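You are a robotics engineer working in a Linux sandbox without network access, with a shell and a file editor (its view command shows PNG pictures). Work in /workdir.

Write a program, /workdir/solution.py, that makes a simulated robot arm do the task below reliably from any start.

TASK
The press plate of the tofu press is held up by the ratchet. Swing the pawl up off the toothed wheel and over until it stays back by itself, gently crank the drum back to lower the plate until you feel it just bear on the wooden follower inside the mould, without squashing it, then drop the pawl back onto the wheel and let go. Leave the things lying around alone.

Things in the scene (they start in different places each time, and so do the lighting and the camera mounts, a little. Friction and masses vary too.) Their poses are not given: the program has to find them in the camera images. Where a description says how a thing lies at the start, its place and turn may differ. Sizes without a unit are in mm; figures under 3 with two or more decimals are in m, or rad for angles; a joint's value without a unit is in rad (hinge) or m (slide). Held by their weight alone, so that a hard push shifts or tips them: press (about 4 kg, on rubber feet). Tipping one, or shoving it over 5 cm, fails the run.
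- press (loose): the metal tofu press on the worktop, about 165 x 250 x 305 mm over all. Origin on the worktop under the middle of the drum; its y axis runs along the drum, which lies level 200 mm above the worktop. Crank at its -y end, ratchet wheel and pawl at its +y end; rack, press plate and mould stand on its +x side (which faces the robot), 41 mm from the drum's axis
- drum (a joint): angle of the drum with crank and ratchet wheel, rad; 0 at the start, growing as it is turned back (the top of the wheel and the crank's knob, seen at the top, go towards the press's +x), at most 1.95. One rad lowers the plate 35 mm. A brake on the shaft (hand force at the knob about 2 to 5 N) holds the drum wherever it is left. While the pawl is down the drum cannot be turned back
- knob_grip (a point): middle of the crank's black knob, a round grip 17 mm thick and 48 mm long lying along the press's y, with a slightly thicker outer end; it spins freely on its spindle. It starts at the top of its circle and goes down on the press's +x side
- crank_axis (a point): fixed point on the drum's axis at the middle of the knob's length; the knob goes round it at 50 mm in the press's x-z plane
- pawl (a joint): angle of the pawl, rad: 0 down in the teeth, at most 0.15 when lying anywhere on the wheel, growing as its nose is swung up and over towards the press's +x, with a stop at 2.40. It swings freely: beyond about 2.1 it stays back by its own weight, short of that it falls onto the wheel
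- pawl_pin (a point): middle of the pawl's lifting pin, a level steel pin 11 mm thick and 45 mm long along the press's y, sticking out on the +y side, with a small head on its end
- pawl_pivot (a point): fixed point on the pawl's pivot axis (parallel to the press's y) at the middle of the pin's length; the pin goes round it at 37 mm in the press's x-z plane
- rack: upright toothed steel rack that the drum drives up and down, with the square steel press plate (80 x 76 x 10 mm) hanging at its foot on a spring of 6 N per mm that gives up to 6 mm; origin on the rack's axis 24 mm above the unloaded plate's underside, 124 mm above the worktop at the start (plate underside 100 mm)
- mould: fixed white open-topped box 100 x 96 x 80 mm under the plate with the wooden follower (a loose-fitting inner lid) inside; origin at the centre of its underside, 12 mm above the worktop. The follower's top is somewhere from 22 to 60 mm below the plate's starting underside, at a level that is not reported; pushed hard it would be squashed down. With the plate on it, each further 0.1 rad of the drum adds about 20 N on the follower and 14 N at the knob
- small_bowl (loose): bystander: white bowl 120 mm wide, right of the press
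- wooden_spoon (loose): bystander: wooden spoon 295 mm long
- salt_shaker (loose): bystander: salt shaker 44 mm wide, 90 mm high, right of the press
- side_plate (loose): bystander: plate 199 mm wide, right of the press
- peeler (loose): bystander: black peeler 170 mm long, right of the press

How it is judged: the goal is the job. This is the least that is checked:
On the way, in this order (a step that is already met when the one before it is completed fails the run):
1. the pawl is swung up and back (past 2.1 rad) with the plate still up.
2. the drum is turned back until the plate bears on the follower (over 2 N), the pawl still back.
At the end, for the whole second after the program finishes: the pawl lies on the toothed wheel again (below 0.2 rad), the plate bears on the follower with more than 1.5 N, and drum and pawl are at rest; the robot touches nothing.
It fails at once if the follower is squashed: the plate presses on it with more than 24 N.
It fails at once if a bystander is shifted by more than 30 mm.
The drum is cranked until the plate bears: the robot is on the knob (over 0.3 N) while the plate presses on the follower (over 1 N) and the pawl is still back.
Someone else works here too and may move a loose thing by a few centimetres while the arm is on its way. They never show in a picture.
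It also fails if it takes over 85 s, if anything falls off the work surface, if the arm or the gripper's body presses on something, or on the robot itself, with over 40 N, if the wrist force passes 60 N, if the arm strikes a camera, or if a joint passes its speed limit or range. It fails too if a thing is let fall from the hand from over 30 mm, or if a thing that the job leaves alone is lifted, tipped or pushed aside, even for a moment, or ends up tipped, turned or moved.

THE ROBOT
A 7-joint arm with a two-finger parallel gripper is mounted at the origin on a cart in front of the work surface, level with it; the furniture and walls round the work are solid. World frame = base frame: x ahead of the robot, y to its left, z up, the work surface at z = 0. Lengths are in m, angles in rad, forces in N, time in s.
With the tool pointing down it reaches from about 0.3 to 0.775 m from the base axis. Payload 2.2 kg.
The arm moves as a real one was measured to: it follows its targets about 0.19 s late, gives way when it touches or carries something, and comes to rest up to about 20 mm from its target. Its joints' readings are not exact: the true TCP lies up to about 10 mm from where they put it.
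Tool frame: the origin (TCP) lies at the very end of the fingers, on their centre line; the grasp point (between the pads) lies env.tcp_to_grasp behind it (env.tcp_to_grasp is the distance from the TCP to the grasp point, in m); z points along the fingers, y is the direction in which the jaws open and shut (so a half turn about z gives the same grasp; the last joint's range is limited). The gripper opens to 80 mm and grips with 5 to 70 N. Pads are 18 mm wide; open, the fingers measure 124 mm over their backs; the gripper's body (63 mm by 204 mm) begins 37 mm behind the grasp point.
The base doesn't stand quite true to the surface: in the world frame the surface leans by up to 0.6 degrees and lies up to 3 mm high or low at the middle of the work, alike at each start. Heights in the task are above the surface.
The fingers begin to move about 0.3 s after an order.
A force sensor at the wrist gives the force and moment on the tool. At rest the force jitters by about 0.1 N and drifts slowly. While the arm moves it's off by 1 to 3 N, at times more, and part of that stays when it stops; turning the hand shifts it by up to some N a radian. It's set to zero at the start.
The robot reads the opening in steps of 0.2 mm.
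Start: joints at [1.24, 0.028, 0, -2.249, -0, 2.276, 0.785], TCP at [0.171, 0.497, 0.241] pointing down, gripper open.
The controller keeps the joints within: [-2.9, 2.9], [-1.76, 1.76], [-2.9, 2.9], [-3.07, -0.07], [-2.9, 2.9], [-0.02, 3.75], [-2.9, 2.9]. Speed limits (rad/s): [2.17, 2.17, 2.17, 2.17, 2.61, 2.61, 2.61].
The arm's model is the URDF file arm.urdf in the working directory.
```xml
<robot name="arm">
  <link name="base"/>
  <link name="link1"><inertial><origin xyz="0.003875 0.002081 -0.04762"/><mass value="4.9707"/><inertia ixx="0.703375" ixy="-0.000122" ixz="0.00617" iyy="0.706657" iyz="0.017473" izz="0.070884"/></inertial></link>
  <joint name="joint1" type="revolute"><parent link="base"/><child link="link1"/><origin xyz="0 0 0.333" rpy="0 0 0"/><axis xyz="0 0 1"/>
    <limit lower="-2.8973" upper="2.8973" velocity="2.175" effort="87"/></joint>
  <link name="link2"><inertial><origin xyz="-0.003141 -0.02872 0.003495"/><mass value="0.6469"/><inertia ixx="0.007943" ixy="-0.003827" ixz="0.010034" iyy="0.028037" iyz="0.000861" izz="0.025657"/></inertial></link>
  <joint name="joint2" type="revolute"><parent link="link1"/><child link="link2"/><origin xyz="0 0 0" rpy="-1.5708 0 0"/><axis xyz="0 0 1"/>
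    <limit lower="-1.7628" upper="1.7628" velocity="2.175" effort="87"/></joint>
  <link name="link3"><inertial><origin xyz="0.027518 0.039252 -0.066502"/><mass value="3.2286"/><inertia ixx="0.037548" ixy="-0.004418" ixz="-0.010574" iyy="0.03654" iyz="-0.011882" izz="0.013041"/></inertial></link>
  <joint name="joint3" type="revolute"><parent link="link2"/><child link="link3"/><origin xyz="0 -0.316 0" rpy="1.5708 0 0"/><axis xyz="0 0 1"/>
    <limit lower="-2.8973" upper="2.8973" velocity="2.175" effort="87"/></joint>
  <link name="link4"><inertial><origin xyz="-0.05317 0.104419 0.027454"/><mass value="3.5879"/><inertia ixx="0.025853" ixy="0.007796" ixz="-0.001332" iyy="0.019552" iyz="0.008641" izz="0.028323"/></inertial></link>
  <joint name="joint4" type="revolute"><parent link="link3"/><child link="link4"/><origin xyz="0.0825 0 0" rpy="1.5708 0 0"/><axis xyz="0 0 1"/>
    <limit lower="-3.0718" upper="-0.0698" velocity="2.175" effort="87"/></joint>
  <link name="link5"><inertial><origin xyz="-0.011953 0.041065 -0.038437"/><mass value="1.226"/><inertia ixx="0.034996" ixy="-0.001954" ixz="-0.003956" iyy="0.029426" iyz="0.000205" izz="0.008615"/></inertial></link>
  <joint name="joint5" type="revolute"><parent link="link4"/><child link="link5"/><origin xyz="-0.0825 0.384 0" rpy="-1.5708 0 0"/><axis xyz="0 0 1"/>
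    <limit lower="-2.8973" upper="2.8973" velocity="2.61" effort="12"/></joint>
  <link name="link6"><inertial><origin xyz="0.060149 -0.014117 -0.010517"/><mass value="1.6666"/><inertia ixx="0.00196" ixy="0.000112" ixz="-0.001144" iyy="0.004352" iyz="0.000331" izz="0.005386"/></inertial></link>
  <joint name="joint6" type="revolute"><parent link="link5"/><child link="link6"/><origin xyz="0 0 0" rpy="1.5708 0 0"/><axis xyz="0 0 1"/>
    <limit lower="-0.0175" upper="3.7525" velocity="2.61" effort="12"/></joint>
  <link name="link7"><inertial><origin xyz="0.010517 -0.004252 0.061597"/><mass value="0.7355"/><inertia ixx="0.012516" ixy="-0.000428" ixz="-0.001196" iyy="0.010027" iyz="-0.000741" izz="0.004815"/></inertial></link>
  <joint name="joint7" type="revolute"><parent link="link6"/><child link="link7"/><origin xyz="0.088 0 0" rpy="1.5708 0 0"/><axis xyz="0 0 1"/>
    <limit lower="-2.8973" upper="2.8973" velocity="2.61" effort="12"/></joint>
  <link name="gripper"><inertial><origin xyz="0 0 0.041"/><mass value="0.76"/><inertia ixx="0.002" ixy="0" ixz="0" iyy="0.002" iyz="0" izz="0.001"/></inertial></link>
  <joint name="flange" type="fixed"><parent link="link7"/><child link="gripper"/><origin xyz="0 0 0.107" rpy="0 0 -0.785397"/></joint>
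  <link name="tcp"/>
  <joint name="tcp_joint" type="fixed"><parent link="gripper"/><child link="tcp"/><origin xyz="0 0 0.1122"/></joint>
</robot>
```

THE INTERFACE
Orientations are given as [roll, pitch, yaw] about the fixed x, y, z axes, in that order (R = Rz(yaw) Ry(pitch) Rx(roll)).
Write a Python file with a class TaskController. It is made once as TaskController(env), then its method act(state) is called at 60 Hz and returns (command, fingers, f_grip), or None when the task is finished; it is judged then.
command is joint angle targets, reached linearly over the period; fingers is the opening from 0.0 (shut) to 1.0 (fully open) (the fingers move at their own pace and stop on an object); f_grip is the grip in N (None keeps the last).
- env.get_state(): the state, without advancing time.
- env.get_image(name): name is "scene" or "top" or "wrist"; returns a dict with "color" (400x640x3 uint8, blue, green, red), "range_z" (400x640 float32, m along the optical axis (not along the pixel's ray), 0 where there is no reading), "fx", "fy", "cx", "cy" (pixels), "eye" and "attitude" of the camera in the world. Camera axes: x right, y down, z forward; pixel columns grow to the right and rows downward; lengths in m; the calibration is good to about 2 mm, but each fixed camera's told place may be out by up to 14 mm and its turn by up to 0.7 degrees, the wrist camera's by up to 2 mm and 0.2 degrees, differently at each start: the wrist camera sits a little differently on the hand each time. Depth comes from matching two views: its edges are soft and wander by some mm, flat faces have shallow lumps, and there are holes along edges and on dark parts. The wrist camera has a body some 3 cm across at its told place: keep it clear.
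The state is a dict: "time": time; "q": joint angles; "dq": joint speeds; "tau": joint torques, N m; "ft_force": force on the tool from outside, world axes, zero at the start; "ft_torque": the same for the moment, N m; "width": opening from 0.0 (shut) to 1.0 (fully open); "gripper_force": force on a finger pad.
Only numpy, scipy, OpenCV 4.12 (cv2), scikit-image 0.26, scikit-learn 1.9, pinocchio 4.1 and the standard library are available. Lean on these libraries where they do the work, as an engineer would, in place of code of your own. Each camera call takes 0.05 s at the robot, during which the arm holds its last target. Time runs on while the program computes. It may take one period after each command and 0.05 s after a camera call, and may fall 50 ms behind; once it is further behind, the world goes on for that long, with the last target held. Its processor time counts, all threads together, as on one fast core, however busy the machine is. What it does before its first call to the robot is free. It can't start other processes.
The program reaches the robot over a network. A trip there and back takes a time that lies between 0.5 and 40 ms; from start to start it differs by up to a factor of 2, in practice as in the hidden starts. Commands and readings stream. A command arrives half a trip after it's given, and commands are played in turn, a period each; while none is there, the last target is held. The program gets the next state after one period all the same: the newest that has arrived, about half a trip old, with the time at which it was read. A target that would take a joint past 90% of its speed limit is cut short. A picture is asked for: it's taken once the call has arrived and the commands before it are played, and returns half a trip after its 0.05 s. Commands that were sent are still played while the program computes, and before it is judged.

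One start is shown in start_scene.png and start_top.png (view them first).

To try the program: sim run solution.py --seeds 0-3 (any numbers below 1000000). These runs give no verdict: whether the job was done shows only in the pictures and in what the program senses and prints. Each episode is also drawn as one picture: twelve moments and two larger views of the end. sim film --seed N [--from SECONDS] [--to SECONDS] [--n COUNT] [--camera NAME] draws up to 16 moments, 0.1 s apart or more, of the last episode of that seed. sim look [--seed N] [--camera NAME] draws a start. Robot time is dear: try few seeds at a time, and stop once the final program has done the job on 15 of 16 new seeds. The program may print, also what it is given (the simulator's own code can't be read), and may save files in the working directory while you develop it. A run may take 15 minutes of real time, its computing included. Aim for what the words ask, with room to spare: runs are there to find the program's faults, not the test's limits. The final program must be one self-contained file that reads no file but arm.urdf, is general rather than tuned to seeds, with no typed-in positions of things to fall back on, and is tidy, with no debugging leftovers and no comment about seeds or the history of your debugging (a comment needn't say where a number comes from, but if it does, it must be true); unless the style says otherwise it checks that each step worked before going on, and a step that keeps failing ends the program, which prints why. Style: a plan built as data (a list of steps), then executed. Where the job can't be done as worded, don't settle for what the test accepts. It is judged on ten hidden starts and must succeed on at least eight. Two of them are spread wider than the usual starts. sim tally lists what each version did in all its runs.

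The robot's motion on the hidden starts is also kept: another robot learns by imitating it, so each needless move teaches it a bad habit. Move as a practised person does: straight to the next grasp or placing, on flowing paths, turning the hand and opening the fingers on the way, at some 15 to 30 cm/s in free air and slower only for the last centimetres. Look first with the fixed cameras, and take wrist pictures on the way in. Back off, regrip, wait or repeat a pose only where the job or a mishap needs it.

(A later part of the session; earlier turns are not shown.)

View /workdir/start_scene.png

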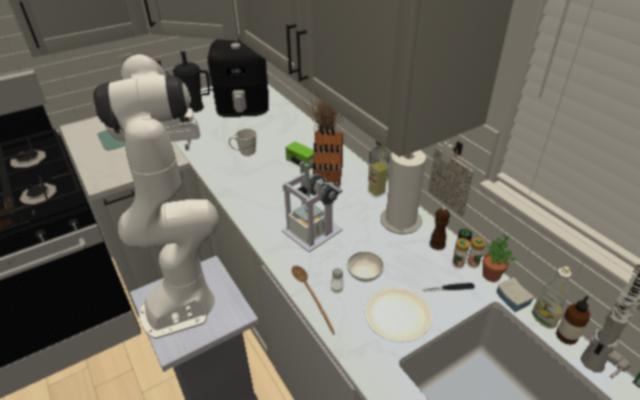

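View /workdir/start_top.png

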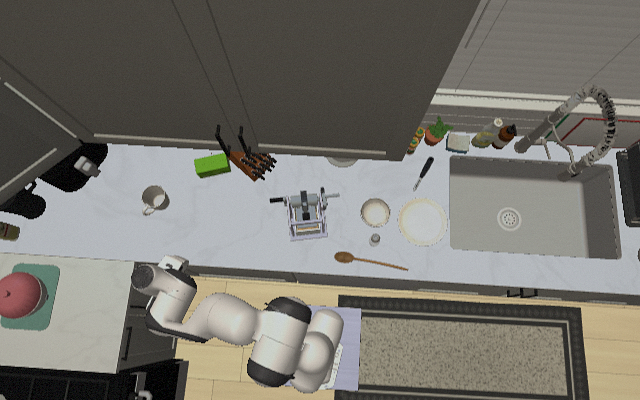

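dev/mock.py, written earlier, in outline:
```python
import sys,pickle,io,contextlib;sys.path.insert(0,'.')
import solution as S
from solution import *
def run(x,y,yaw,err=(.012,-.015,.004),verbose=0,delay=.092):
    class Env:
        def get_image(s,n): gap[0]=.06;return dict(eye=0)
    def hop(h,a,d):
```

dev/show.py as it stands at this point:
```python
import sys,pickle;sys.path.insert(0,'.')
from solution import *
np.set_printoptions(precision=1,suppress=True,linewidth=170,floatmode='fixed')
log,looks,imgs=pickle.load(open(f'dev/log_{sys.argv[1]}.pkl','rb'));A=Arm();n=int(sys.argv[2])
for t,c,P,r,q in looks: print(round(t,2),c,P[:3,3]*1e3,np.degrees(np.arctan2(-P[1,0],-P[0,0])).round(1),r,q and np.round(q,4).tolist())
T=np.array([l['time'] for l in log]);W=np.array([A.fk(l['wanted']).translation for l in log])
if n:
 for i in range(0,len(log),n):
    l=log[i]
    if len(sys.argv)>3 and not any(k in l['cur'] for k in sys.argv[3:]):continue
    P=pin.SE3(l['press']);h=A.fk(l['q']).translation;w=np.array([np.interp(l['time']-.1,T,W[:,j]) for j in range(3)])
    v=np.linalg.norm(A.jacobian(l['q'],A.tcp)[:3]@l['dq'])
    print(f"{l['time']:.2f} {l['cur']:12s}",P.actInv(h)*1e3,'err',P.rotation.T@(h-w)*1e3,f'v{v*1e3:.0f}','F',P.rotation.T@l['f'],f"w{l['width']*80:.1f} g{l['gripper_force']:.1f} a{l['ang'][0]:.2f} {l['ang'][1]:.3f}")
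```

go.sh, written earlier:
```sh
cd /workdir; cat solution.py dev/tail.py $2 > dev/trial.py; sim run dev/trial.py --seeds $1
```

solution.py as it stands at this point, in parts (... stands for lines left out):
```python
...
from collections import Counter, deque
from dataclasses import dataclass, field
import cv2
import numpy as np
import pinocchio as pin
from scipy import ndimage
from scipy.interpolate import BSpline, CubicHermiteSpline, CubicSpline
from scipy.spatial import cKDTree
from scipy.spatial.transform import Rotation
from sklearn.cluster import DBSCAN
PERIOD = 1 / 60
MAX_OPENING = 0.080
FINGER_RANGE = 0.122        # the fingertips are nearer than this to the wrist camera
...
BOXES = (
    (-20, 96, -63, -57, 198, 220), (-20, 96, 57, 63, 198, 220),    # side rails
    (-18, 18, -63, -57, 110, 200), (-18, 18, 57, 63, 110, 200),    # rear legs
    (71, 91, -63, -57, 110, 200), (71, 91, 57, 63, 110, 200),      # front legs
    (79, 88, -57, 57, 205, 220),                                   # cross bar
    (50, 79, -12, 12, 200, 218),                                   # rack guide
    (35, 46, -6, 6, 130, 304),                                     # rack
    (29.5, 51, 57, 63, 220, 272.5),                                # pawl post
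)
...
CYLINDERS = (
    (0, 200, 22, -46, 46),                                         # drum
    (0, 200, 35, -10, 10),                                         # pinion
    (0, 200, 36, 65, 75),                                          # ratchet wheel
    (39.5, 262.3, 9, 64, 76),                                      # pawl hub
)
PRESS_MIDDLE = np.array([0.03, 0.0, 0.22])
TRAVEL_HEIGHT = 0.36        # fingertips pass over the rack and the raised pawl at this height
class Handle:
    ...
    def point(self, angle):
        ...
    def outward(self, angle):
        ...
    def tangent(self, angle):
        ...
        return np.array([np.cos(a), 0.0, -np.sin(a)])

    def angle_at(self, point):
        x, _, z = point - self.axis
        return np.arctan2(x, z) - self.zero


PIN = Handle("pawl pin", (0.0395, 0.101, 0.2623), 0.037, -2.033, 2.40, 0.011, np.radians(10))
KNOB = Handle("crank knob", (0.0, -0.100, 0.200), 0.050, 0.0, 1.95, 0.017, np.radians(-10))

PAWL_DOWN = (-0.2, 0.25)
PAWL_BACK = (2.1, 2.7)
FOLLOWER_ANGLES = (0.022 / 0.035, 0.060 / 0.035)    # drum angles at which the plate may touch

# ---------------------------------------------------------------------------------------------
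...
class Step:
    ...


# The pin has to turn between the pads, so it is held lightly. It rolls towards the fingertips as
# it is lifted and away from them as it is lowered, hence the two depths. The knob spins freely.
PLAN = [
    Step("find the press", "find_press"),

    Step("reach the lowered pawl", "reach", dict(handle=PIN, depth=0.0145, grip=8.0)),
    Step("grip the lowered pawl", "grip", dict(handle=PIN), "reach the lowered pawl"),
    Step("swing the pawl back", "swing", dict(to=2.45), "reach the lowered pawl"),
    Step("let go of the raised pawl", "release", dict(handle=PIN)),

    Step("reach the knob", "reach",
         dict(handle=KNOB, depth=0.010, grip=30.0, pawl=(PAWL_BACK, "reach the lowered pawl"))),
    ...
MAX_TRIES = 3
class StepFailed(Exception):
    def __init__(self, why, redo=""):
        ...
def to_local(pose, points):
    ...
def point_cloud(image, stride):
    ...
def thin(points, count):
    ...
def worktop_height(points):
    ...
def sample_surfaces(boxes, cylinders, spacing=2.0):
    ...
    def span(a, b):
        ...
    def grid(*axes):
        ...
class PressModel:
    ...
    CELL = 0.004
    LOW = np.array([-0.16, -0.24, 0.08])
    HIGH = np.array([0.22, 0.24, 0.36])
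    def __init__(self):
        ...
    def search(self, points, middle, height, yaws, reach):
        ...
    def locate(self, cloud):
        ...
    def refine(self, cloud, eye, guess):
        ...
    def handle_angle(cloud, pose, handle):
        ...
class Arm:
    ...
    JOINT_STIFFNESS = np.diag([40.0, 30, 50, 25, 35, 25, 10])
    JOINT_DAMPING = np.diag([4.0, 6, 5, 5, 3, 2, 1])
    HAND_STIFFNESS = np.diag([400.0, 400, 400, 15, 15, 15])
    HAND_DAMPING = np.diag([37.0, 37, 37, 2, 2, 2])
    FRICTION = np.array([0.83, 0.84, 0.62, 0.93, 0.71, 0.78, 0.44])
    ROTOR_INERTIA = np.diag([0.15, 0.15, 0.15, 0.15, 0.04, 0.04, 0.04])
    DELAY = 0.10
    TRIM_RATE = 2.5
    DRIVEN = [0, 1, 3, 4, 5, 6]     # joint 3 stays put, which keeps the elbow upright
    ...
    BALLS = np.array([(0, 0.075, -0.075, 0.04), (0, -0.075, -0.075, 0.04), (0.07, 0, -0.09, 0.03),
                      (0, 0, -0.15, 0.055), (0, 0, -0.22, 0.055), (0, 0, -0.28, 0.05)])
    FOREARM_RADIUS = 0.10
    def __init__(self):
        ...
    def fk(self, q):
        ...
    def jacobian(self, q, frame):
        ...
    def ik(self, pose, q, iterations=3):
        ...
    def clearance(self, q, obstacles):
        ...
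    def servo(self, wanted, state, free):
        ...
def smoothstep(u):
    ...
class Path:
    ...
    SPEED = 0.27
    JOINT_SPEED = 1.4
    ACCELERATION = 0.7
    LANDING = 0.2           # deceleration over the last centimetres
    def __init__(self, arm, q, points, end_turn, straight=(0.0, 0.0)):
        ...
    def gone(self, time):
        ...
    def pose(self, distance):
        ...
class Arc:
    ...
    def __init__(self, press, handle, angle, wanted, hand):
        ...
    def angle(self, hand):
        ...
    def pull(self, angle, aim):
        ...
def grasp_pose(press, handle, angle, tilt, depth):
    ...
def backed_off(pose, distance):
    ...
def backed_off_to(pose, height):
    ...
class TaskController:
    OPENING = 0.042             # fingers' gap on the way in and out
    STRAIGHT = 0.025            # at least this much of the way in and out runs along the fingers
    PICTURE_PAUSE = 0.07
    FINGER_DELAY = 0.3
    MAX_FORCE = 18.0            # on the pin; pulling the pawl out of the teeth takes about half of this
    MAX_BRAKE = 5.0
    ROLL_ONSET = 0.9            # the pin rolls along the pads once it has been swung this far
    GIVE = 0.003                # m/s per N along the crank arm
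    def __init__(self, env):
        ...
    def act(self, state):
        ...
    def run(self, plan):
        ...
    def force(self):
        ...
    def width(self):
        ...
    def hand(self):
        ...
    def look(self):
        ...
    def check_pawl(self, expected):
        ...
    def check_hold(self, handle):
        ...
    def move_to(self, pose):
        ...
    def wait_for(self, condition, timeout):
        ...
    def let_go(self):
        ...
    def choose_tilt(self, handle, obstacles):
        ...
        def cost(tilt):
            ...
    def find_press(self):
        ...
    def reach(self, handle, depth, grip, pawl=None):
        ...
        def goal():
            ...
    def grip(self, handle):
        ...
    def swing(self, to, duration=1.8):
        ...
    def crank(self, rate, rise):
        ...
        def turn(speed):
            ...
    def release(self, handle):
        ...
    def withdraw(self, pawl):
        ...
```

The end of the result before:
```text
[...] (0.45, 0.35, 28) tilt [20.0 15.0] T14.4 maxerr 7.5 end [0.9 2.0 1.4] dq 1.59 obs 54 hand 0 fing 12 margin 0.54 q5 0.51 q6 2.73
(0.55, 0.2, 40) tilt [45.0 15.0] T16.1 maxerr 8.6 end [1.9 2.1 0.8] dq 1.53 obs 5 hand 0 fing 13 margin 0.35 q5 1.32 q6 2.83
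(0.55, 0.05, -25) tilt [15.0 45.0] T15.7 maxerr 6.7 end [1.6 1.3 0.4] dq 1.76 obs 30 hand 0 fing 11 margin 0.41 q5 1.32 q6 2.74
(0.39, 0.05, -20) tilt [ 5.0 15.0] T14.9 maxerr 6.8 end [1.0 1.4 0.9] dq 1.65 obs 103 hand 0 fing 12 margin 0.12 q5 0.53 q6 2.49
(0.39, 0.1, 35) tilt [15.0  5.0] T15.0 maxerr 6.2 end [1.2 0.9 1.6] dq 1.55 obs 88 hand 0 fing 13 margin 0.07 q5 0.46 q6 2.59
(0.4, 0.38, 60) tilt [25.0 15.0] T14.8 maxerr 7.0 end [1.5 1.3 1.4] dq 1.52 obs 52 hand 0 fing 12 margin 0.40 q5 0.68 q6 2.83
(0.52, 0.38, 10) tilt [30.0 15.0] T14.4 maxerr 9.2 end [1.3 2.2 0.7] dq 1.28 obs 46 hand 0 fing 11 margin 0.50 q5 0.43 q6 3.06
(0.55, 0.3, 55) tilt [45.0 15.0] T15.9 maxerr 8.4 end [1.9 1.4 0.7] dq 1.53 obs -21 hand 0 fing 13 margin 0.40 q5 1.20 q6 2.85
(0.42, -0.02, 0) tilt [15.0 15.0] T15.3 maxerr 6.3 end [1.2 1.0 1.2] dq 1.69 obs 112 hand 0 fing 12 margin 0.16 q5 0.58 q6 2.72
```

```bash
cd /workdir; cat > dev/clr.py <<'E'
from mock import *
import dataclasses
hand=sample_surfaces([(-31.5,31.5,-102,102,-112,-46)],[],3)[0];cam=sample_surfaces([(54,84,-15,15,-107,-77)],[],3)[0]
def moving(a,d):
    pw=sample_surfaces([(-6,6,64,76,0,55),(-14,0,64,76,45,55)],[])[0]@pin.rpy.rpyToMatrix(0,PIN.zero+a,0).T+(.0395,0,.2623)
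    cr=sample_surfaces([(-10,10,-73,-66,0,60)],[(0,0,14,-73,-63)])[0]@pin.rpy.rpyToMatrix(0,d,0).T+(0,0,.2)
    return cKDTree(np.vstack([MODEL.points,pw,cr,sample_surfaces([],[(39.5,262,6,76,80),(0,200,12,75,81)])[0]]))
I=pin.SE3.Identity()
for H,leans,cases in((PIN,(10,15,20,25),[(0,.0145),(.5,.0145),(1.2,.013),(2.4,.009),(.3,.016)]),(KNOB,(-10,-15,-20),[(0,.01),(.8,.01),(1.3,.01),(1.8,.01)])):
  trees=[moving(a if H is PIN else 2.4,0 if H is PIN else a) for a,_ in cases]
  for lean in leans:
    row=[]
    for tilt in (5,15,25,35,45):
        G=[grasp_pose(I,dataclasses.replace(H,lean=np.radians(lean)),a,np.radians(tilt),d) for a,d in cases]
        row.append([round(1e3*min(t.query(p@g.rotation.T+g.translation)[0].min() for t,g in zip(trees,G))) for p in(hand,cam)])
    print(H.name,lean,row)
E
OMP_NUM_THREADS=1 PYTHONPATH=dev python dev/clr.py
```

```text
Traceback (most recent call last):
  File "/workdir/dev/clr.py", line 1, in <module>
    from mock import *
  File "/workdir/dev/mock.py", line 3, in <module>
    import solution as S
  File "/workdir/solution.py", line 10, in <module>
    import cv2
ModuleNotFoundError: No module named 'cv2'
```

```bash
cd /workdir; OMP_NUM_THREADS=1 python dev/clr.py
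```

```text
pawl pin 10 [[8, 31], [3, 27], [1, 25], [0, 25], [0, 21]]
pawl pin 15 [[11, 40], [7, 36], [4, 34], [1, 29], [1, 25]]
pawl pin 20 [[14, 49], [10, 45], [7, 39], [4, 33], [3, 29]]
pawl pin 25 [[18, 54], [13, 48], [10, 43], [8, 37], [7, 34]]
crank knob -10 [[15, 103], [13, 103], [13, 103], [12, 103], [12, 102]]
crank knob -15 [[19, 105], [17, 105], [16, 105], [16, 105], [16, 105]]
crank knob -20 [[23, 106], [21, 107], [20, 106], [20, 106], [20, 106]]
```

```bash
cd /workdir; sed -i 's/(0.0395, 0.101, 0.2623), 0.037, -2.033, 2.40, 0.011, np.radians(10))/(0.0395, 0.103, 0.2623), 0.037, -2.033, 2.40, 0.011, np.radians(20))/; s/0.017, np.radians(-10))/0.017, np.radians(-12))/; s/depth=0.0145/depth=0.0135/' solution.py
sed -i 's/^extra=.*/extra=np.zeros((0,3))/' dev/mock.py; OMP_NUM_THREADS=1 python dev/mock.py; bash dev/go.sh 2-2; python dev/show.py 1 8
```

```text
(0.51, 0.155, 8) tilt [25.0 15.0] T15.5 maxerr 6.7 end [1.3 2.0 0.8] dq 1.71 obs 46 hand 10 fing 13 margin 0.34 q5 0.92 q6 2.66
(0.51, 0.21, 22) tilt [40.0 15.0] T16.3 maxerr 9.7 end [1.7 2.0 0.7] dq 1.58 obs 36 hand 8 fing 13 margin 0.27 q5 1.38 q6 2.68
(0.43, 0.21, 25) tilt [20.0 15.0] T15.3 maxerr 6.6 end [2.2 1.6 1.1] dq 1.64 obs 68 hand 11 fing 13 margin 0.32 q5 0.76 q6 2.66
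(0.45, 0.23, -5) tilt [15.0 15.0] T14.8 maxerr 7.0 end [1.0 2.0 0.8] dq 1.72 obs 70 hand 12 fing 13 margin 0.24 q5 0.64 q6 2.75
(0.52, 0.09, 3) tilt [25.0 25.0] T15.9 maxerr 6.9 end [1.4 1.8 1.1] dq 1.62 obs 48 hand 10 fing 13 margin 0.31 q5 0.94 q6 2.72
(0.45, 0.35, 28) tilt [25.0 15.0] T15.1 maxerr 6.6 end [1.2 2.1 0.8] dq 1.72 obs 55 hand 10 fing 13 margin 0.48 q5 0.89 q6 2.67
(0.55, 0.2, 40) tilt [45.0 15.0] T16.5 maxerr 8.2 end [1.8 2.0 1.3] dq 1.52 obs -6 hand 8 fing 13 margin 0.39 q5 1.22 q6 2.82
(0.55, 0.05, -25) tilt [15.0 45.0] T16.2 maxerr 6.6 end [0.9 1.3 0.5] dq 1.75 obs 29 hand 12 fing 13 margin 0.33 q5 1.28 q6 2.73
(0.39, 0.05, -20) tilt [ 5.0 15.0] T15.3 maxerr 7.3 end [1.1 1.6 0.8] dq 1.71 obs 102 hand 16 fing 13 margin 0.11 q5 0.54 q6 2.45
(0.39, 0.1, 35) tilt [15.0  5.0] T15.4 maxerr 6.6 end [1.5 0.9 1.5] dq 1.54 obs 74 hand 12 fing 13 margin 0.07 q5 0.55 q6 2.58
(0.4, 0.38, 60) tilt [40.0 15.0] T15.9 maxerr 8.2 end [1.7 2.1 1.5] dq 1.61 obs 49 hand 8 fing 13 margin 0.35 q5 1.15 q6 2.81
(0.52, 0.38, 10) tilt [30.0 15.0] T14.9 maxerr 8.0 end [1.7 2.5 0.7] dq 1.78 obs 44 hand 9 fing 13 margin 0.47 q5 0.99 q6 2.97
(0.55, 0.3, 55) tilt [45.0 15.0] T16.2 maxerr 8.5 end [1.9 1.3 1.8] dq 1.48 obs -48 hand 8 fing 13 margin 0.44 q5 1.12 q6 2.85
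(0.42, -0.02, 0) tilt [15.0 15.0] T15.7 maxerr 6.6 end [1.4 1.1 1.4] dq 1.63 obs 113 hand 12 fing 13 margin 0.18 q5 0.63 q6 2.68
seed 2: ran (23.72 s)
  peaks (forces smoothed over 0.04 s; joint_speed as a share of its limit): {'wrist_N': 12.26, 'joint_speed': 0.58}
  printed:
    The plate bears at 1.11 rad: 7.8 N on the knob, the brake taking 3.1 N.
    Done: the plate bears on the follower and the pawl is back on the wheel.
    log 1 tilts [45. 15.]
seed 2 drawn, picture: /workdir/pics/film_11_2.png
1 run
2.52 reach:pawl [514.9 196.1   1.8] 24.6 {'pawl pin': 0.0, 'crank knob': 0.0} [0.93, 0.0008, 0.0325]
3.15 reach:pawl [509.6 191.1  -4.9] 24.2 {'pawl pin': 0.0} [0.9114, 0.0008, 0.0305]
3.59 reach:pawl [511.0 192.9  -3.7] 23.9 {'pawl pin': 0.0} [0.8743, 0.0007, 0.0337]
7.58 reach:cran [510.1 192.4  -3.6] 24.0 {'pawl pin': 2.37} [0.8843, 0.0008, 0.0266]
9.02 reach:cran [517.8 207.0   6.1] 25.0 {'crank knob': 0.0} [0.9157, 0.0007, 0.0278]
9.51 reach:cran [516.4 208.1   5.5] 25.1 {'crank knob': 0.0} [0.8871, 0.0007, 0.0251]
17.23 reach:pawl [512.7 192.7  -1.0] 24.1 {'pawl pin': 2.38} [0.8714, 0.0008, 0.0285]
17.76 reach:pawl [510.0 192.3  -3.6] 23.9 {'pawl pin': 2.37} [0.87, 0.0008, 0.0273]
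22.37 withdraw: [509.9 192.3  -4.0] 24.0 {'pawl pin': 0.13} [0.9157, 0.0007, 0.029]
0.00 find_press:  [ 160.1 -414.3  233.8] err [0.0 0.0 0.0] v2 F [0.0 0.0 0.0] w80.1 g0.0 a0.00 0.000
0.19 reach:pawl   [ 160.1 -414.3  233.7] err [ 0.0 -0.2 -0.5] v3 F [0.0 0.0 0.0] w80.1 g0.0 a0.00 0.000
0.33 reach:pawl   [ 159.2 -412.5  234.7] err [-0.7 -1.6 -4.0] v48 F [0.0 0.0 0.0] w80.1 g0.0 a0.00 0.000
0.46 reach:pawl   [ 157.1 -402.5  244.1] err [-2.0 -1.6 -7.6] v168 F [0.0 0.0 0.0] w76.0 g0.0 a0.00 0.000
0.59 reach:pawl   [ 153.9 -382.0  265.5] err [-3.8 -0.4 -6.6] v269 F [0.0 0.0 0.0] w63.6 g0.0 a0.00 0.000
0.72 reach:pawl   [ 151.4 -353.4  291.2] err [-4.4  1.3 -2.8] v297 F [0.0 0.0 0.0] w50.3 g0.0 a0.00 0.000
0.86 reach:pawl   [ 150.3 -321.3  312.3] err [-3.3  2.6 -0.2] v282 F [0.0 0.0 0.0] w42.6 g0.0 a0.00 0.000
0.99 reach:pawl   [ 149.8 -288.0  327.5] err [-1.5  3.1  0.1] v266 F [0.0 0.0 0.0] w42.0 g0.0 a0.00 0.000
1.12 reach:pawl   [ 147.8 -254.5  338.4] err [-1.2  2.6 -0.5] v267 F [0.0 0.0 0.0] w42.0 g0.0 a0.00 0.000
1.26 reach:pawl   [ 145.5 -219.6  346.2] err [-1.1  2.6 -1.3] v276 F [0.0 0.0 0.0] w42.0 g0.0 a0.00 0.000
1.39 reach:pawl   [ 143.4 -184.2  351.9] err [-0.8  2.8 -1.5] v260 F [0.0 0.0 0.0] w42.0 g0.0 a0.00 0.000
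1.52 reach:pawl   [ 141.9 -151.4  355.5] err [-0.0  2.6 -1.6] v232 F [0.0 0.0 0.0] w42.0 g0.0 a0.00 0.000
1.66 reach:pawl   [ 140.6 -123.2  357.3] err [ 0.6  2.0 -1.7] v196 F [0.0 0.0 0.0] w42.0 g0.0 a0.00 0.000
1.79 reach:pawl   [139.3 -98.8 357.9] err [ 1.0  0.9 -1.9] v174 F [0.0 0.0 0.0] w42.0 g0.0 a0.00 0.000
1.93 reach:pawl   [137.8 -76.4 358.0] err [ 1.2  0.2 -2.0] v164 F [0.0 0.0 0.0] w42.0 g0.0 a0.00 0.000
2.06 reach:pawl   [136.5 -55.3 358.0] err [ 1.4 -0.2 -1.9] v156 F [0.0 0.0 0.0] w42.0 g0.0 a0.00 0.000
2.19 reach:pawl   [135.0 -34.8 357.5] err [ 1.8 -0.3 -1.9] v153 F [0.0 0.0 0.0] w42.0 g0.0 a0.00 0.000
2.33 reach:pawl   [132.7 -14.2 356.2] err [ 1.6 -0.2 -2.5] v160 F [0.0 0.0 0.0] w42.0 g0.0 a0.00 0.000
2.46 reach:pawl   [129.5   6.6 355.4] err [ 0.9 -0.5 -2.3] v161 F [0.0 0.0 0.0] w42.0 g0.0 a0.00 0.000
2.65 reach:pawl   [107.8  43.4 356.8] err [-1.0  1.8 -1.7] v190 F [0.0 0.0 0.0] w42.0 g0.0 a0.00 0.000
2.78 reach:pawl   [103.1  64.4 353.6] err [-2.8 -5.9 -0.9] v196 F [0.0 0.0 0.0] w42.0 g0.0 a0.00 0.000
2.92 reach:pawl   [ 99.9  98.6 347.7] err [-0.8 -4.6 -0.0] v298 F [0.0 0.0 0.0] w42.0 g0.0 a0.00 0.000
3.05 reach:pawl   [ 91.8 132.1 337.0] err [1.0 1.0 0.0] v234 F [0.0 0.0 0.0] w42.0 g0.0 a0.00 0.000
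3.24 reach:pawl   [ 66.0 145.6 320.2] err [-1.0  1.4 -2.1] v192 F [0.0 0.0 0.0] w42.0 g0.0 a0.00 0.000
3.38 reach:pawl   [ 50.9 137.8 302.3] err [-1.2  1.3 -1.6] v195 F [0.0 0.0 0.0] w42.0 g0.0 a0.00 0.000
3.51 reach:pawl   [ 35.2 123.0 283.7] err [-0.3 -1.9  0.8] v215 F [-0.6 -1.3 -0.6] w42.0 g0.0 a0.00 0.000
3.71 reach:pawl   [ 16.8 111.7 258.1] err [-2.0 -3.2 -2.8] v123 F [-0.9 -0.7 -0.9] w42.0 g0.0 a0.00 0.000
3.84 reach:pawl   [ 10.5 109.0 249.9] err [-0.1  0.3 -1.1] v54 F [-0.7 -1.2 -1.1] w42.0 g0.0 a0.00 0.000
3.98 reach:pawl   [  5.0 105.6 245.0] err [0.7 1.7 1.0] v66 F [-1.1 -0.8 -0.7] w42.0 g0.0 a0.00 0.000
4.11 reach:pawl   [  0.5 101.0 239.9] err [0.4 0.5 0.4] v54 F [-1.3 -0.3 -1.4] w42.0 g0.0 a0.00 0.000
4.24 reach:pawl   [ -2.1  98.2 236.5] err [-0.0 -0.7 -0.8] v23 F [-0.7 -1.2 -1.0] w42.0 g0.0 a0.00 0.000
4.38 grip:pawl    [ -2.7  97.7 235.5] err [-0.1 -0.8 -1.3] v2 F [-1.0 -0.6 -1.2] w41.4 g0.0 a0.00 0.000
4.51 grip:pawl    [ -2.7  97.7 235.5] err [-0.1 -0.7 -1.3] v3 F [-1.0 -0.8 -0.9] w30.4 g0.0 a0.00 0.000
4.64 grip:pawl    [ -2.7  97.7 235.5] err [-0.1 -0.7 -1.3] v1 F [-0.0 -0.1  0.1] w17.3 g0.0 a0.00 0.000
4.78 swing:       [ -4.5  97.9 237.5] err [-1.9 -0.6  0.7] v12 F [-0.9 -0.8  0.1] w10.6 g8.0 a0.06 0.000
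4.91 swing:       [ -4.3  97.8 237.3] err [-1.1 -0.6 -0.8] v1 F [-0.3  0.1 -1.6] w10.6 g8.0 a0.05 0.000
5.04 swing:       [ -4.5  97.9 237.9] err [ 0.1 -0.5 -3.9] v9 F [ 0.0 -0.5 -3.2] w10.6 g8.0 a0.07 0.000
5.17 swing:       [ -4.6  97.9 239.0] err [ 1.5 -0.6 -8.7] v5 F [-1.0 -0.4 -6.6] w10.6 g8.0 a0.10 0.000
5.31 swing:       [ -4.7  97.8 239.6] err [  3.0  -0.6 -15.6] v5 F [-1.3 -0.7 -9.7] w10.6 g8.0 a0.11 0.000
5.44 swing:       [ -4.8  97.8 240.8] err [  4.6  -0.6 -23.3] v21 F [ -1.6  -1.1 -12.5] w10.6 g8.0 a0.14 0.000
5.58 swing:       [ -8.0  98.4 251.4] err [  1.9  -0.1 -22.4] v141 F [ 0.4 -1.4 -4.8] w10.6 g8.0 a0.44 0.000
5.71 swing:       [ -3.1  99.1 271.9] err [ -3.2   0.6 -11.5] v175 F [-3.3  0.1 -2.8] w10.6 g8.0 a0.98 0.000
5.84 swing:       [ 10.3  99.6 286.9] err [-3.5  0.6 -1.7] v126 F [-2.2 -0.4 -0.6] w10.6 g8.0 a1.45 0.000
5.97 swing:       [ 22.5  99.7 293.3] err [-2.4  0.1  1.2] v86 F [-1.3 -0.4 -0.6] w10.6 g8.0 a1.76 0.000
6.11 swing:       [ 32.1  99.8 295.4] err [-2.3 -0.4  1.7] v63 F [-1.4 -0.7  0.3] w10.6 g8.0 a1.98 0.000
6.24 swing:       [ 39.5  99.8 295.7] err [-2.5 -0.8  1.9] v48 F [-1.6 -0.8  0.3] w10.6 g8.0 a2.16 0.000
6.38 swing:       [ 44.8  99.8 295.1] err [-2.6 -1.1  2.1] v33 F [-1.5 -1.1  0.0] w10.6 g8.0 a2.29 0.000
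6.51 release:pawl [ 47.8  99.8 294.6] err [-2.5 -1.3  2.2] v7 F [-2.1 -1.2  0.1] w10.6 g8.0 a2.35 0.000
6.64 release:pawl [ 47.9  99.7 294.6] err [-2.9 -1.5  2.2] v2 F [-4.3 -0.5 -1.1] w10.8 g3.7 a2.35 0.000
6.78 release:pawl [ 48.0  99.7 294.4] err [-2.8 -1.5  2.0] v2 F [ 0.3 -0.1 -0.5] w20.6 g0.0 a2.35 0.000
6.91 reach:cran   [ 48.1  99.7 294.4] err [-2.7 -1.5  2.0] v2 F [0.0 0.0 0.0] w33.6 g0.0 a2.35 0.000
7.04 reach:cran   [ 48.2  99.8 294.3] err [-2.9 -1.4  1.7] v9 F [0.0 0.0 0.0] w41.4 g0.0 a2.35 0.000
7.17 reach:cran   [ 52.4 103.0 294.5] err [-1.9 -0.0 -1.5] v73 F [0.0 0.0 0.0] w42.0 g0.0 a2.35 0.000
7.31 reach:cran   [ 64.4 109.7 302.6] err [-0.3  1.4 -3.7] v171 F [0.0 0.0 0.0] w42.0 g0.0 a2.35 0.000
7.44 reach:cran   [ 82.1 119.5 320.3] err [ 1.5  3.0 -1.9] v213 F [0.0 0.0 0.0] w42.0 g0.0 a2.35 0.000
7.58 reach:cran   [ 98.4 124.1 337.6] err [2.9 3.2 1.3] v139 F [-0.0  0.2  0.1] w42.0 g0.0 a2.37 0.000
7.77 reach:cran   [106.0 105.4 352.1] err [ 4.9 -1.0  2.7] v127 F [0.0 0.0 0.0] w42.0 g0.0 a2.37 0.000
7.90 reach:cran   [101.0  85.3 353.6] err [ 3.2 -0.4 -0.9] v190 F [0.0 0.0 0.0] w42.0 g0.0 a2.37 0.000
8.03 reach:cran   [ 93.9  62.5 355.7] err [ 1.1 -3.1 -1.7] v156 F [0.0 0.0 0.0] w42.0 g0.0 a2.37 0.000
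8.17 reach:cran   [ 89.2  45.9 357.8] err [ 1.3 -2.5 -1.2] v112 F [0.0 0.0 0.0] w42.0 g0.0 a2.37 0.000
8.30 reach:cran   [ 85.9  31.7 358.8] err [ 2.8 -0.8 -1.2] v113 F [0.0 0.0 0.0] w42.0 g0.0 a2.37 0.000
8.43 reach:cran   [ 80.3  16.7 360.5] err [ 2.1 -0.1 -0.2] v131 F [0.0 0.0 0.0] w42.0 g0.0 a2.37 0.000
8.57 reach:cran   [ 74.7  -0.5 360.9] err [ 2.0 -0.6 -0.2] v142 F [0.0 0.0 0.0] w42.0 g0.0 a2.37 0.000
8.70 reach:cran   [ 68.2 -19.8 361.4] err [ 2.0 -0.4  0.2] v167 F [0.0 0.0 0.0] w42.0 g0.0 a2.37 0.000
8.83 reach:cran   [ 59.9 -43.9 361.0] err [2.4 0.0 1.0] v221 F [0.0 0.0 0.0] w42.0 g0.0 a2.37 0.000
8.97 reach:cran   [ 48.2 -74.7 358.0] err [ 2.2 -0.7  2.2] v265 F [0.0 0.0 0.0] w42.0 g0.0 a2.37 0.000
9.16 reach:cran   [  33.4 -106.9  330.3] err [-1.0 -4.9 -1.5] v197 F [0.0 0.0 0.0] w42.0 g0.0 a2.37 0.000
9.29 reach:cran   [  25.2 -111.7  315.2] err [ 1.7  1.1 -1.5] v126 F [0.0 0.0 0.0] w42.0 g0.0 a2.37 0.000
9.43 reach:cran   [  15.5 -107.9  299.5] err [-0.1  2.7  1.7] v158 F [-0.2 -0.2  0.9] w42.0 g0.0 a2.37 0.000
9.62 reach:cran   [   5.5 -100.7  272.0] err [-1.3  4.1 -2.6] v128 F [ 0.6  1.2 -0.5] w42.0 g0.0 a2.37 0.000
9.76 reach:cran   [   2.9 -100.3  261.2] err [ 0.1  1.9 -0.5] v54 F [ 0.1  1.0 -0.8] w42.0 g0.0 a2.37 0.000
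9.89 reach:cran   [  1.0 -99.9 253.7] err [0.7 0.2 1.9] v63 F [ 0.3  0.4 -0.4] w42.0 g0.0 a2.37 0.000
10.03 reach:cran   [ -0.5 -98.6 246.2] err [0.9 0.1 1.2] v52 F [0.4 0.2 0.2] w42.0 g0.0 a2.37 0.000
10.16 reach:cran   [ -1.3 -97.5 241.0] err [ 1.1  0.6 -0.5] v27 F [ 0.2  0.6 -0.5] w42.0 g0.0 a2.37 0.000
10.29 grip:cran    [ -1.2 -97.3 239.2] err [ 1.3  0.6 -1.4] v3 F [ 0.4  0.6 -0.5] w41.4 g0.0 a2.37 0.000
10.43 grip:cran    [ -1.2 -97.7 239.2] err [ 1.3  0.2 -1.3] v3 F [ 0.3  0.3 -0.1] w30.4 g0.0 a2.37 0.000
10.56 grip:cran    [ -1.2 -97.9 239.2] err [ 1.4 -0.0 -1.3] v2 F [ 0.0  0.1 -0.2] w17.3 g0.0 a2.37 0.000
10.69 crank:       [ -1.2 -97.9 239.3] err [ 1.2 -0.0 -1.2] v1 F [-0.8  0.5 -0.8] w15.5 g30.0 a2.37 -0.001
10.82 crank:       [ -1.2 -97.9 239.3] err [-0.2 -0.0 -0.9] v1 F [-0.7  0.3 -0.8] w15.5 g30.0 a2.37 -0.000
10.96 crank:       [ -1.1 -97.9 239.3] err [-2.7 -0.0 -0.5] v2 F [-1.9  0.5 -0.6] w15.5 g30.0 a2.37 0.001
11.09 crank:       [ -0.9 -98.0 239.2] err [-5.1 -0.1  0.0] v4 F [-3.2  1.0 -0.4] w15.5 g30.0 a2.37 0.005
11.22 crank:       [  0.1 -98.0 239.2] err [-6.7 -0.1  0.6] v11 F [-3.3  1.0  0.0] w15.5 g30.0 a2.37 0.026
11.36 crank:       [  2.0 -98.0 239.2] err [-7.4 -0.2  1.1] v16 F [-3.1  0.2  0.1] w15.5 g30.0 a2.37 0.063
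11.49 crank:       [  4.2 -98.1 239.0] err [-7.6 -0.2  1.6] v18 F [-3.1  0.1  0.3] w15.5 g30.0 a2.37 0.108
11.62 crank:       [  6.6 -98.2 238.7] err [-7.8 -0.3  2.2] v19 F [-3.5 -0.0  0.2] w15.5 g30.0 a2.37 0.156
11.76 crank:       [  8.9 -98.3 238.3] err [-7.9 -0.4  2.8] v18 F [-3.3 -0.1  1.1] w15.5 g30.0 a2.37 0.203
11.89 crank:       [ 11.3 -98.4 237.8] err [-7.9 -0.5  3.3] v19 F [-3.3  0.1  1.0] w15.5 g30.0 a2.37 0.252
12.03 crank:       [ 13.7 -98.5 237.2] err [-7.9 -0.6  3.7] v19 F [-3.1 -0.1  1.7] w15.5 g30.0 a2.37 0.301
12.16 crank:       [ 16.1 -98.6 236.4] err [-7.9 -0.7  4.1] v19 F [-3.1 -0.4  1.0] w15.5 g30.0 a2.37 0.351
12.29 crank:       [ 18.3 -98.7 235.6] err [-7.9 -0.8  4.7] v17 F [-2.8  0.1  1.9] w15.5 g30.0 a2.37 0.398
12.43 crank:       [ 20.6 -98.7 234.6] err [-7.8 -0.9  5.1] v19 F [-2.8 -0.6  2.0] w15.5 g30.0 a2.37 0.447
12.56 crank:       [ 22.9 -98.8 233.5] err [-7.7 -1.0  5.5] v19 F [-2.4 -0.0  2.3] w15.5 g30.0 a2.37 0.498
12.69 crank:       [ 25.2 -98.9 232.2] err [-7.6 -1.1  5.8] v20 F [-2.1 -0.3  2.7] w15.5 g30.0 a2.37 0.550
12.82 crank:       [ 27.4 -99.0 230.8] err [-7.5 -1.1  6.0] v22 F [-2.3 -0.6  2.7] w15.5 g30.0 a2.37 0.603
12.96 crank:       [ 29.7 -99.2 229.2] err [-7.3 -1.3  6.1] v21 F [-1.7 -0.7  3.1] w15.5 g30.0 a2.37 0.658
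13.09 crank:       [ 31.8 -99.2 227.5] err [-7.2 -1.4  6.2] v22 F [-1.8 -0.6  3.1] w15.5 g30.0 a2.37 0.712
13.22 crank:       [ 34.0 -99.4 225.5] err [-7.0 -1.5  6.2] v22 F [-1.0 -0.5  3.3] w15.5 g30.0 a2.37 0.770
13.36 crank:       [ 36.1 -99.5 223.4] err [-6.8 -1.6  6.2] v22 F [-0.9 -0.7  3.7] w15.5 g30.0 a2.37 0.829
13.49 crank:       [ 38.3 -99.6 221.1] err [-6.6 -1.7  5.9] v26 F [-1.7  0.1  2.6] w15.5 g30.0 a2.37 0.892
13.62 crank:       [ 40.1 -99.7 218.8] err [-6.1 -1.8  6.2] v20 F [-2.0  0.2  2.0] w15.5 g30.0 a2.37 0.949
13.76 crank:       [ 41.7 -99.8 216.5] err [-5.6 -1.9  6.6] v21 F [-0.9  0.0  2.8] w15.5 g30.0 a2.37 1.004
13.89 crank:       [ 43.2 -99.9 214.1] err [-5.2 -2.0  6.8] v21 F [-1.1  0.1  2.7] w15.5 g30.0 a2.37 1.060
14.03 crank:       [  43.7 -100.0  213.0] err [-5.7 -2.1  8.3] v1 F [ 0.4 -0.2  6.2] w15.5 g30.0 a2.37 1.084
14.16 crank:       [  44.0 -100.1  212.6] err [-7.2 -2.2 10.2] v5 F [-0.1  0.5  7.4] w15.5 g30.0 a2.37 1.094
14.29 crank:       [  44.1 -100.1  212.4] err [-9.2 -2.2 12.2] v5 F [-1.6  0.3  7.0] w15.5 g30.0 a2.37 1.098
14.43 crank:       [  44.3 -100.2  211.9] err [-10.5  -2.3  14.0] v6 F [-0.8  0.4  9.1] w15.5 g30.0 a2.37 1.109
14.56 crank:       [  44.5 -100.1  212.1] err [-10.9  -2.2  12.5] v1 F [-2.7  0.7  1.8] w15.5 g30.0 a2.37 1.107
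14.69 release:cran [  44.7 -100.0  212.0] err [-10.1  -2.2   9.4] v3 F [-6.0 -0.1  1.4] w15.5 g30.0 a2.37 1.108
14.82 release:cran [  44.7 -100.0  212.0] err [-10.1  -2.2   9.3] v1 F [-5.5 -0.3  2.9] w15.5 g30.0 a2.37 1.108
14.96 release:cran [ 45.4 -99.9 211.2] err [-9.4 -2.0  8.6] v38 F [-2.0 -0.4  1.3] w19.6 g0.0 a2.37 1.108
15.09 reach:pawl   [ 49.2 -99.3 207.3] err [-5.6 -1.4  4.7] v32 F [0.0 0.0 0.0] w32.0 g0.0 a2.37 1.108
15.22 reach:pawl   [ 50.8 -99.1 205.8] err [-4.0 -1.1  3.0] v8 F [0.0 0.0 0.0] w41.2 g0.0 a2.37 1.108
15.36 reach:pawl   [ 52.9 -98.8 206.1] err [-3.0 -0.0 -0.5] v38 F [0.0 0.0 0.0] w42.0 g0.0 a2.37 1.108
15.49 reach:pawl   [  58.1 -101.9  215.9] err [-1.4 -0.2 -4.0] v145 F [0.0 0.0 0.0] w42.0 g0.0 a2.37 1.108
15.62 reach:pawl   [  65.3 -108.5  241.2] err [-0.7 -1.3 -3.5] v256 F [0.0 0.0 0.0] w42.0 g0.0 a2.37 1.108
15.76 reach:pawl   [  74.1 -116.6  276.3] err [-0.5 -2.4 -0.3] v287 F [0.0 0.0 0.0] w42.0 g0.0 a2.37 1.108
15.89 reach:pawl   [  83.5 -121.9  308.9] err [ 0.8 -2.2  2.5] v221 F [0.0 0.0 0.0] w42.0 g0.0 a2.37 1.108
16.02 reach:pawl   [  92.5 -116.0  332.1] err [ 2.7 -2.3  2.1] v185 F [0.0 0.0 0.0] w42.0 g0.0 a2.37 1.108
16.16 reach:pawl   [ 97.9 -95.1 347.3] err [2.2 0.2 0.9] v218 F [0.0 0.0 0.0] w42.0 g0.0 a2.37 1.108
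16.29 reach:pawl   [102.3 -68.3 355.0] err [ 2.4  3.6 -0.5] v192 F [0.0 0.0 0.0] w42.0 g0.0 a2.37 1.108
16.43 reach:pawl   [105.4 -47.4 358.2] err [ 2.8  3.3 -1.5] v133 F [0.0 0.0 0.0] w42.0 g0.0 a2.37 1.108
16.56 reach:pawl   [107.1 -31.1 359.9] err [ 2.7  1.0 -1.8] v121 F [0.0 0.0 0.0] w42.0 g0.0 a2.37 1.108
16.69 reach:pawl   [108.4 -14.8 360.9] err [ 2.5 -0.2 -1.6] v126 F [0.0 0.0 0.0] w42.0 g0.0 a2.37 1.108
16.82 reach:pawl   [109.3   2.8 361.3] err [ 2.1  0.1 -1.3] v134 F [0.0 0.0 0.0] w42.0 g0.0 a2.37 1.108
16.96 reach:pawl   [111.5  20.4 360.4] err [ 3.2 -0.6 -2.0] v141 F [0.0 0.0 0.0] w42.0 g0.0 a2.37 1.108
17.09 reach:pawl   [112.0  41.3 360.5] err [ 2.8 -1.1 -1.2] v176 F [0.0 0.0 0.0] w42.0 g0.0 a2.37 1.108
17.23 reach:pawl   [106.4  65.1 362.7] err [ 2.4 -1.1 -0.5] v233 F [-0.1  0.0 -0.0] w42.0 g0.0 a2.38 1.108
17.43 reach:pawl   [101.8 109.1 354.4] err [ 1.1  3.9 -0.6] v155 F [0.0 0.0 0.0] w42.0 g0.0 a2.38 1.108
17.56 reach:pawl   [ 94.7 117.7 344.2] err [ 0.4 -3.7 -0.1] v114 F [0.0 0.0 0.0] w42.0 g0.0 a2.38 1.108
17.69 reach:pawl   [ 84.2 117.1 330.1] err [ 0.7 -2.8 -0.7] v147 F [ 0.8  1.0 -0.1] w42.0 g0.0 a2.38 1.108
17.88 reach:pawl   [ 65.8 108.9 313.9] err [-1.5 -4.3 -3.1] v122 F [ 0.1 -0.7 -0.7] w42.0 g0.0 a2.37 1.108
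18.02 reach:pawl   [ 58.6 106.6 306.0] err [-0.0 -1.5 -1.0] v62 F [ 0.3 -0.3 -0.4] w42.0 g0.0 a2.37 1.108
18.15 reach:pawl   [ 53.1 104.5 300.0] err [0.8 0.2 0.5] v64 F [-0.2 -0.4 -0.5] w42.0 g0.0 a2.37 1.108
18.28 reach:pawl   [ 48.8 101.6 294.6] err [0.6 0.0 0.1] v47 F [-0.3 -0.4 -0.4] w42.0 g0.0 a2.37 1.108
18.42 reach:pawl   [ 46.2  99.8 291.4] err [ 0.1 -0.5 -0.6] v20 F [-0.1 -0.3 -0.5] w42.0 g0.0 a2.37 1.108
18.55 grip:pawl    [ 45.7  99.4 290.4] err [-0.0 -0.6 -0.9] v2 F [ 0.0 -0.8 -0.8] w41.4 g0.0 a2.37 1.108
18.68 grip:pawl    [ 45.7  99.5 290.5] err [-0.0 -0.5 -0.9] v1 F [ 0.2 -0.5 -0.5] w30.4 g0.0 a2.37 1.108
18.82 grip:pawl    [ 45.7  99.6 290.5] err [ 0.0 -0.3 -0.9] v2 F [-0.1 -0.0  0.0] w17.3 g0.0 a2.37 1.108
18.95 swing:       [ 45.0  99.7 291.4] err [-0.7 -0.2  0.1] v3 F [-2.6 -0.7 -0.8] w10.8 g5.0 a2.34 1.108
19.08 swing:       [ 44.7  99.8 291.4] err [ 0.2 -0.1 -0.2] v10 F [-0.3 -0.6 -0.7] w10.8 g5.0 a2.34 1.108
19.22 swing:       [ 42.4  99.8 292.0] err [ 1.3 -0.1 -0.5] v25 F [ 2.3 -0.2  0.3] w10.8 g5.0 a2.27 1.108
19.35 swing:       [ 37.7  99.9 293.0] err [ 2.0 -0.0 -0.3] v47 F [2.1 0.1 0.4] w10.8 g5.0 a2.15 1.108
19.48 swing:       [ 30.9 100.0 293.2] err [1.9 0.1 0.1] v57 F [ 1.9 -0.1  0.2] w10.6 g5.0 a1.96 1.108
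19.62 swing:       [ 22.8 100.0 291.7] err [1.7 0.1 0.4] v66 F [1.9 0.2 0.4] w10.8 g5.0 a1.75 1.108
19.75 swing:       [ 14.3  99.9 288.3] err [1.0 0.1 0.9] v71 F [1.5 0.4 1.0] w10.6 g5.0 a1.52 1.108
19.88 swing:       [  6.3  99.8 283.1] err [0.2 0.1 1.6] v72 F [ 1.0 -0.0  1.3] w10.6 g5.0 a1.28 1.108
20.02 swing:       [ -0.6  99.6 276.4] err [-0.8  0.2  2.5] v71 F [0.2 0.3 1.2] w10.6 g5.0 a1.06 1.108
20.15 swing:       [ -5.7  99.4 268.8] err [-1.8  0.4  3.2] v66 F [-0.9  0.1  1.4] w10.4 g5.0 a0.86 1.108
20.28 swing:       [ -8.9  99.2 261.2] err [-2.9  0.5  3.7] v57 F [-2.1 -0.1  1.0] w10.2 g5.1 a0.67 1.108
20.42 swing:       [-10.6  99.0 254.5] err [-3.9  0.6  3.7] v47 F [-2.4  0.3  0.8] w10.0 g5.1 a0.52 1.108
20.55 swing:       [-11.1  98.8 249.2] err [-4.5  0.8  3.3] v34 F [-3.9 -0.2  0.2] w9.6 g5.1 a0.40 1.108
20.68 release:pawl [-11.0  98.7 245.7] err [-4.6  0.8  2.6] v17 F [-5.5 -0.2 -0.3] w9.2 g5.3 a0.33 1.108
20.82 release:pawl [-11.0  98.7 244.8] err [-4.6  0.9  2.1] v2 F [-4.7 -0.1 -0.5] w9.2 g3.7 a0.33 1.108
20.95 release:pawl [-10.5  98.6 244.3] err [-4.1  0.8  1.7] v8 F [ 0.1  0.1 -0.3] w19.2 g0.2 a0.33 1.108
21.08 withdraw:    [-10.3  98.5 244.0] err [-3.9  0.7  1.3] v1 F [-0.1 -0.3  0.1] w32.2 g0.0 a0.33 1.108
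21.22 withdraw:    [-10.2  98.5 243.9] err [-4.0  0.6  1.1] v4 F [-0.1 -0.3  0.1] w41.2 g0.0 a0.33 1.108
21.35 withdraw:    [ -6.8  99.5 243.8] err [-3.2  0.2 -1.7] v60 F [-0.7 -0.9 -0.3] w42.0 g0.0 a0.33 1.108
21.48 withdraw:    [  4.2 104.3 250.7] err [-1.3  0.4 -3.9] v151 F [-0.3 -0.4 -0.9] w42.0 g0.0 a0.33 1.108
21.62 withdraw:    [ 19.1 112.1 265.7] err [ 0.7  1.5 -1.7] v174 F [ 0.6 -0.0 -0.4] w42.0 g0.0 a0.33 1.108
21.75 withdraw:    [ 31.7 118.0 279.8] err [2.2 1.7 1.2] v120 F [1.2 0.4 1.3] w42.0 g0.0 a0.33 1.108
21.88 withdraw:    [ 40.7 121.1 288.7] err [2.5 0.3 1.5] v78 F [0.2 1.2 0.4] w42.0 g0.0 a0.33 1.108
22.02 withdraw:    [ 46.6 123.1 294.1] err [ 2.2 -0.9  0.6] v48 F [0.3 0.7 0.2] w42.0 g0.0 a0.33 1.108
22.15 withdraw:    [ 49.9 124.7 297.1] err [ 1.6 -1.3 -0.2] v25 F [0.1 0.1 0.6] w42.0 g0.0 a0.33 1.108
22.28 withdraw:    [ 50.8 125.7 298.2] err [ 0.9 -1.1 -0.7] v6 F [ 0.0 -0.0  0.3] w42.0 g0.0 a0.33 1.108
```

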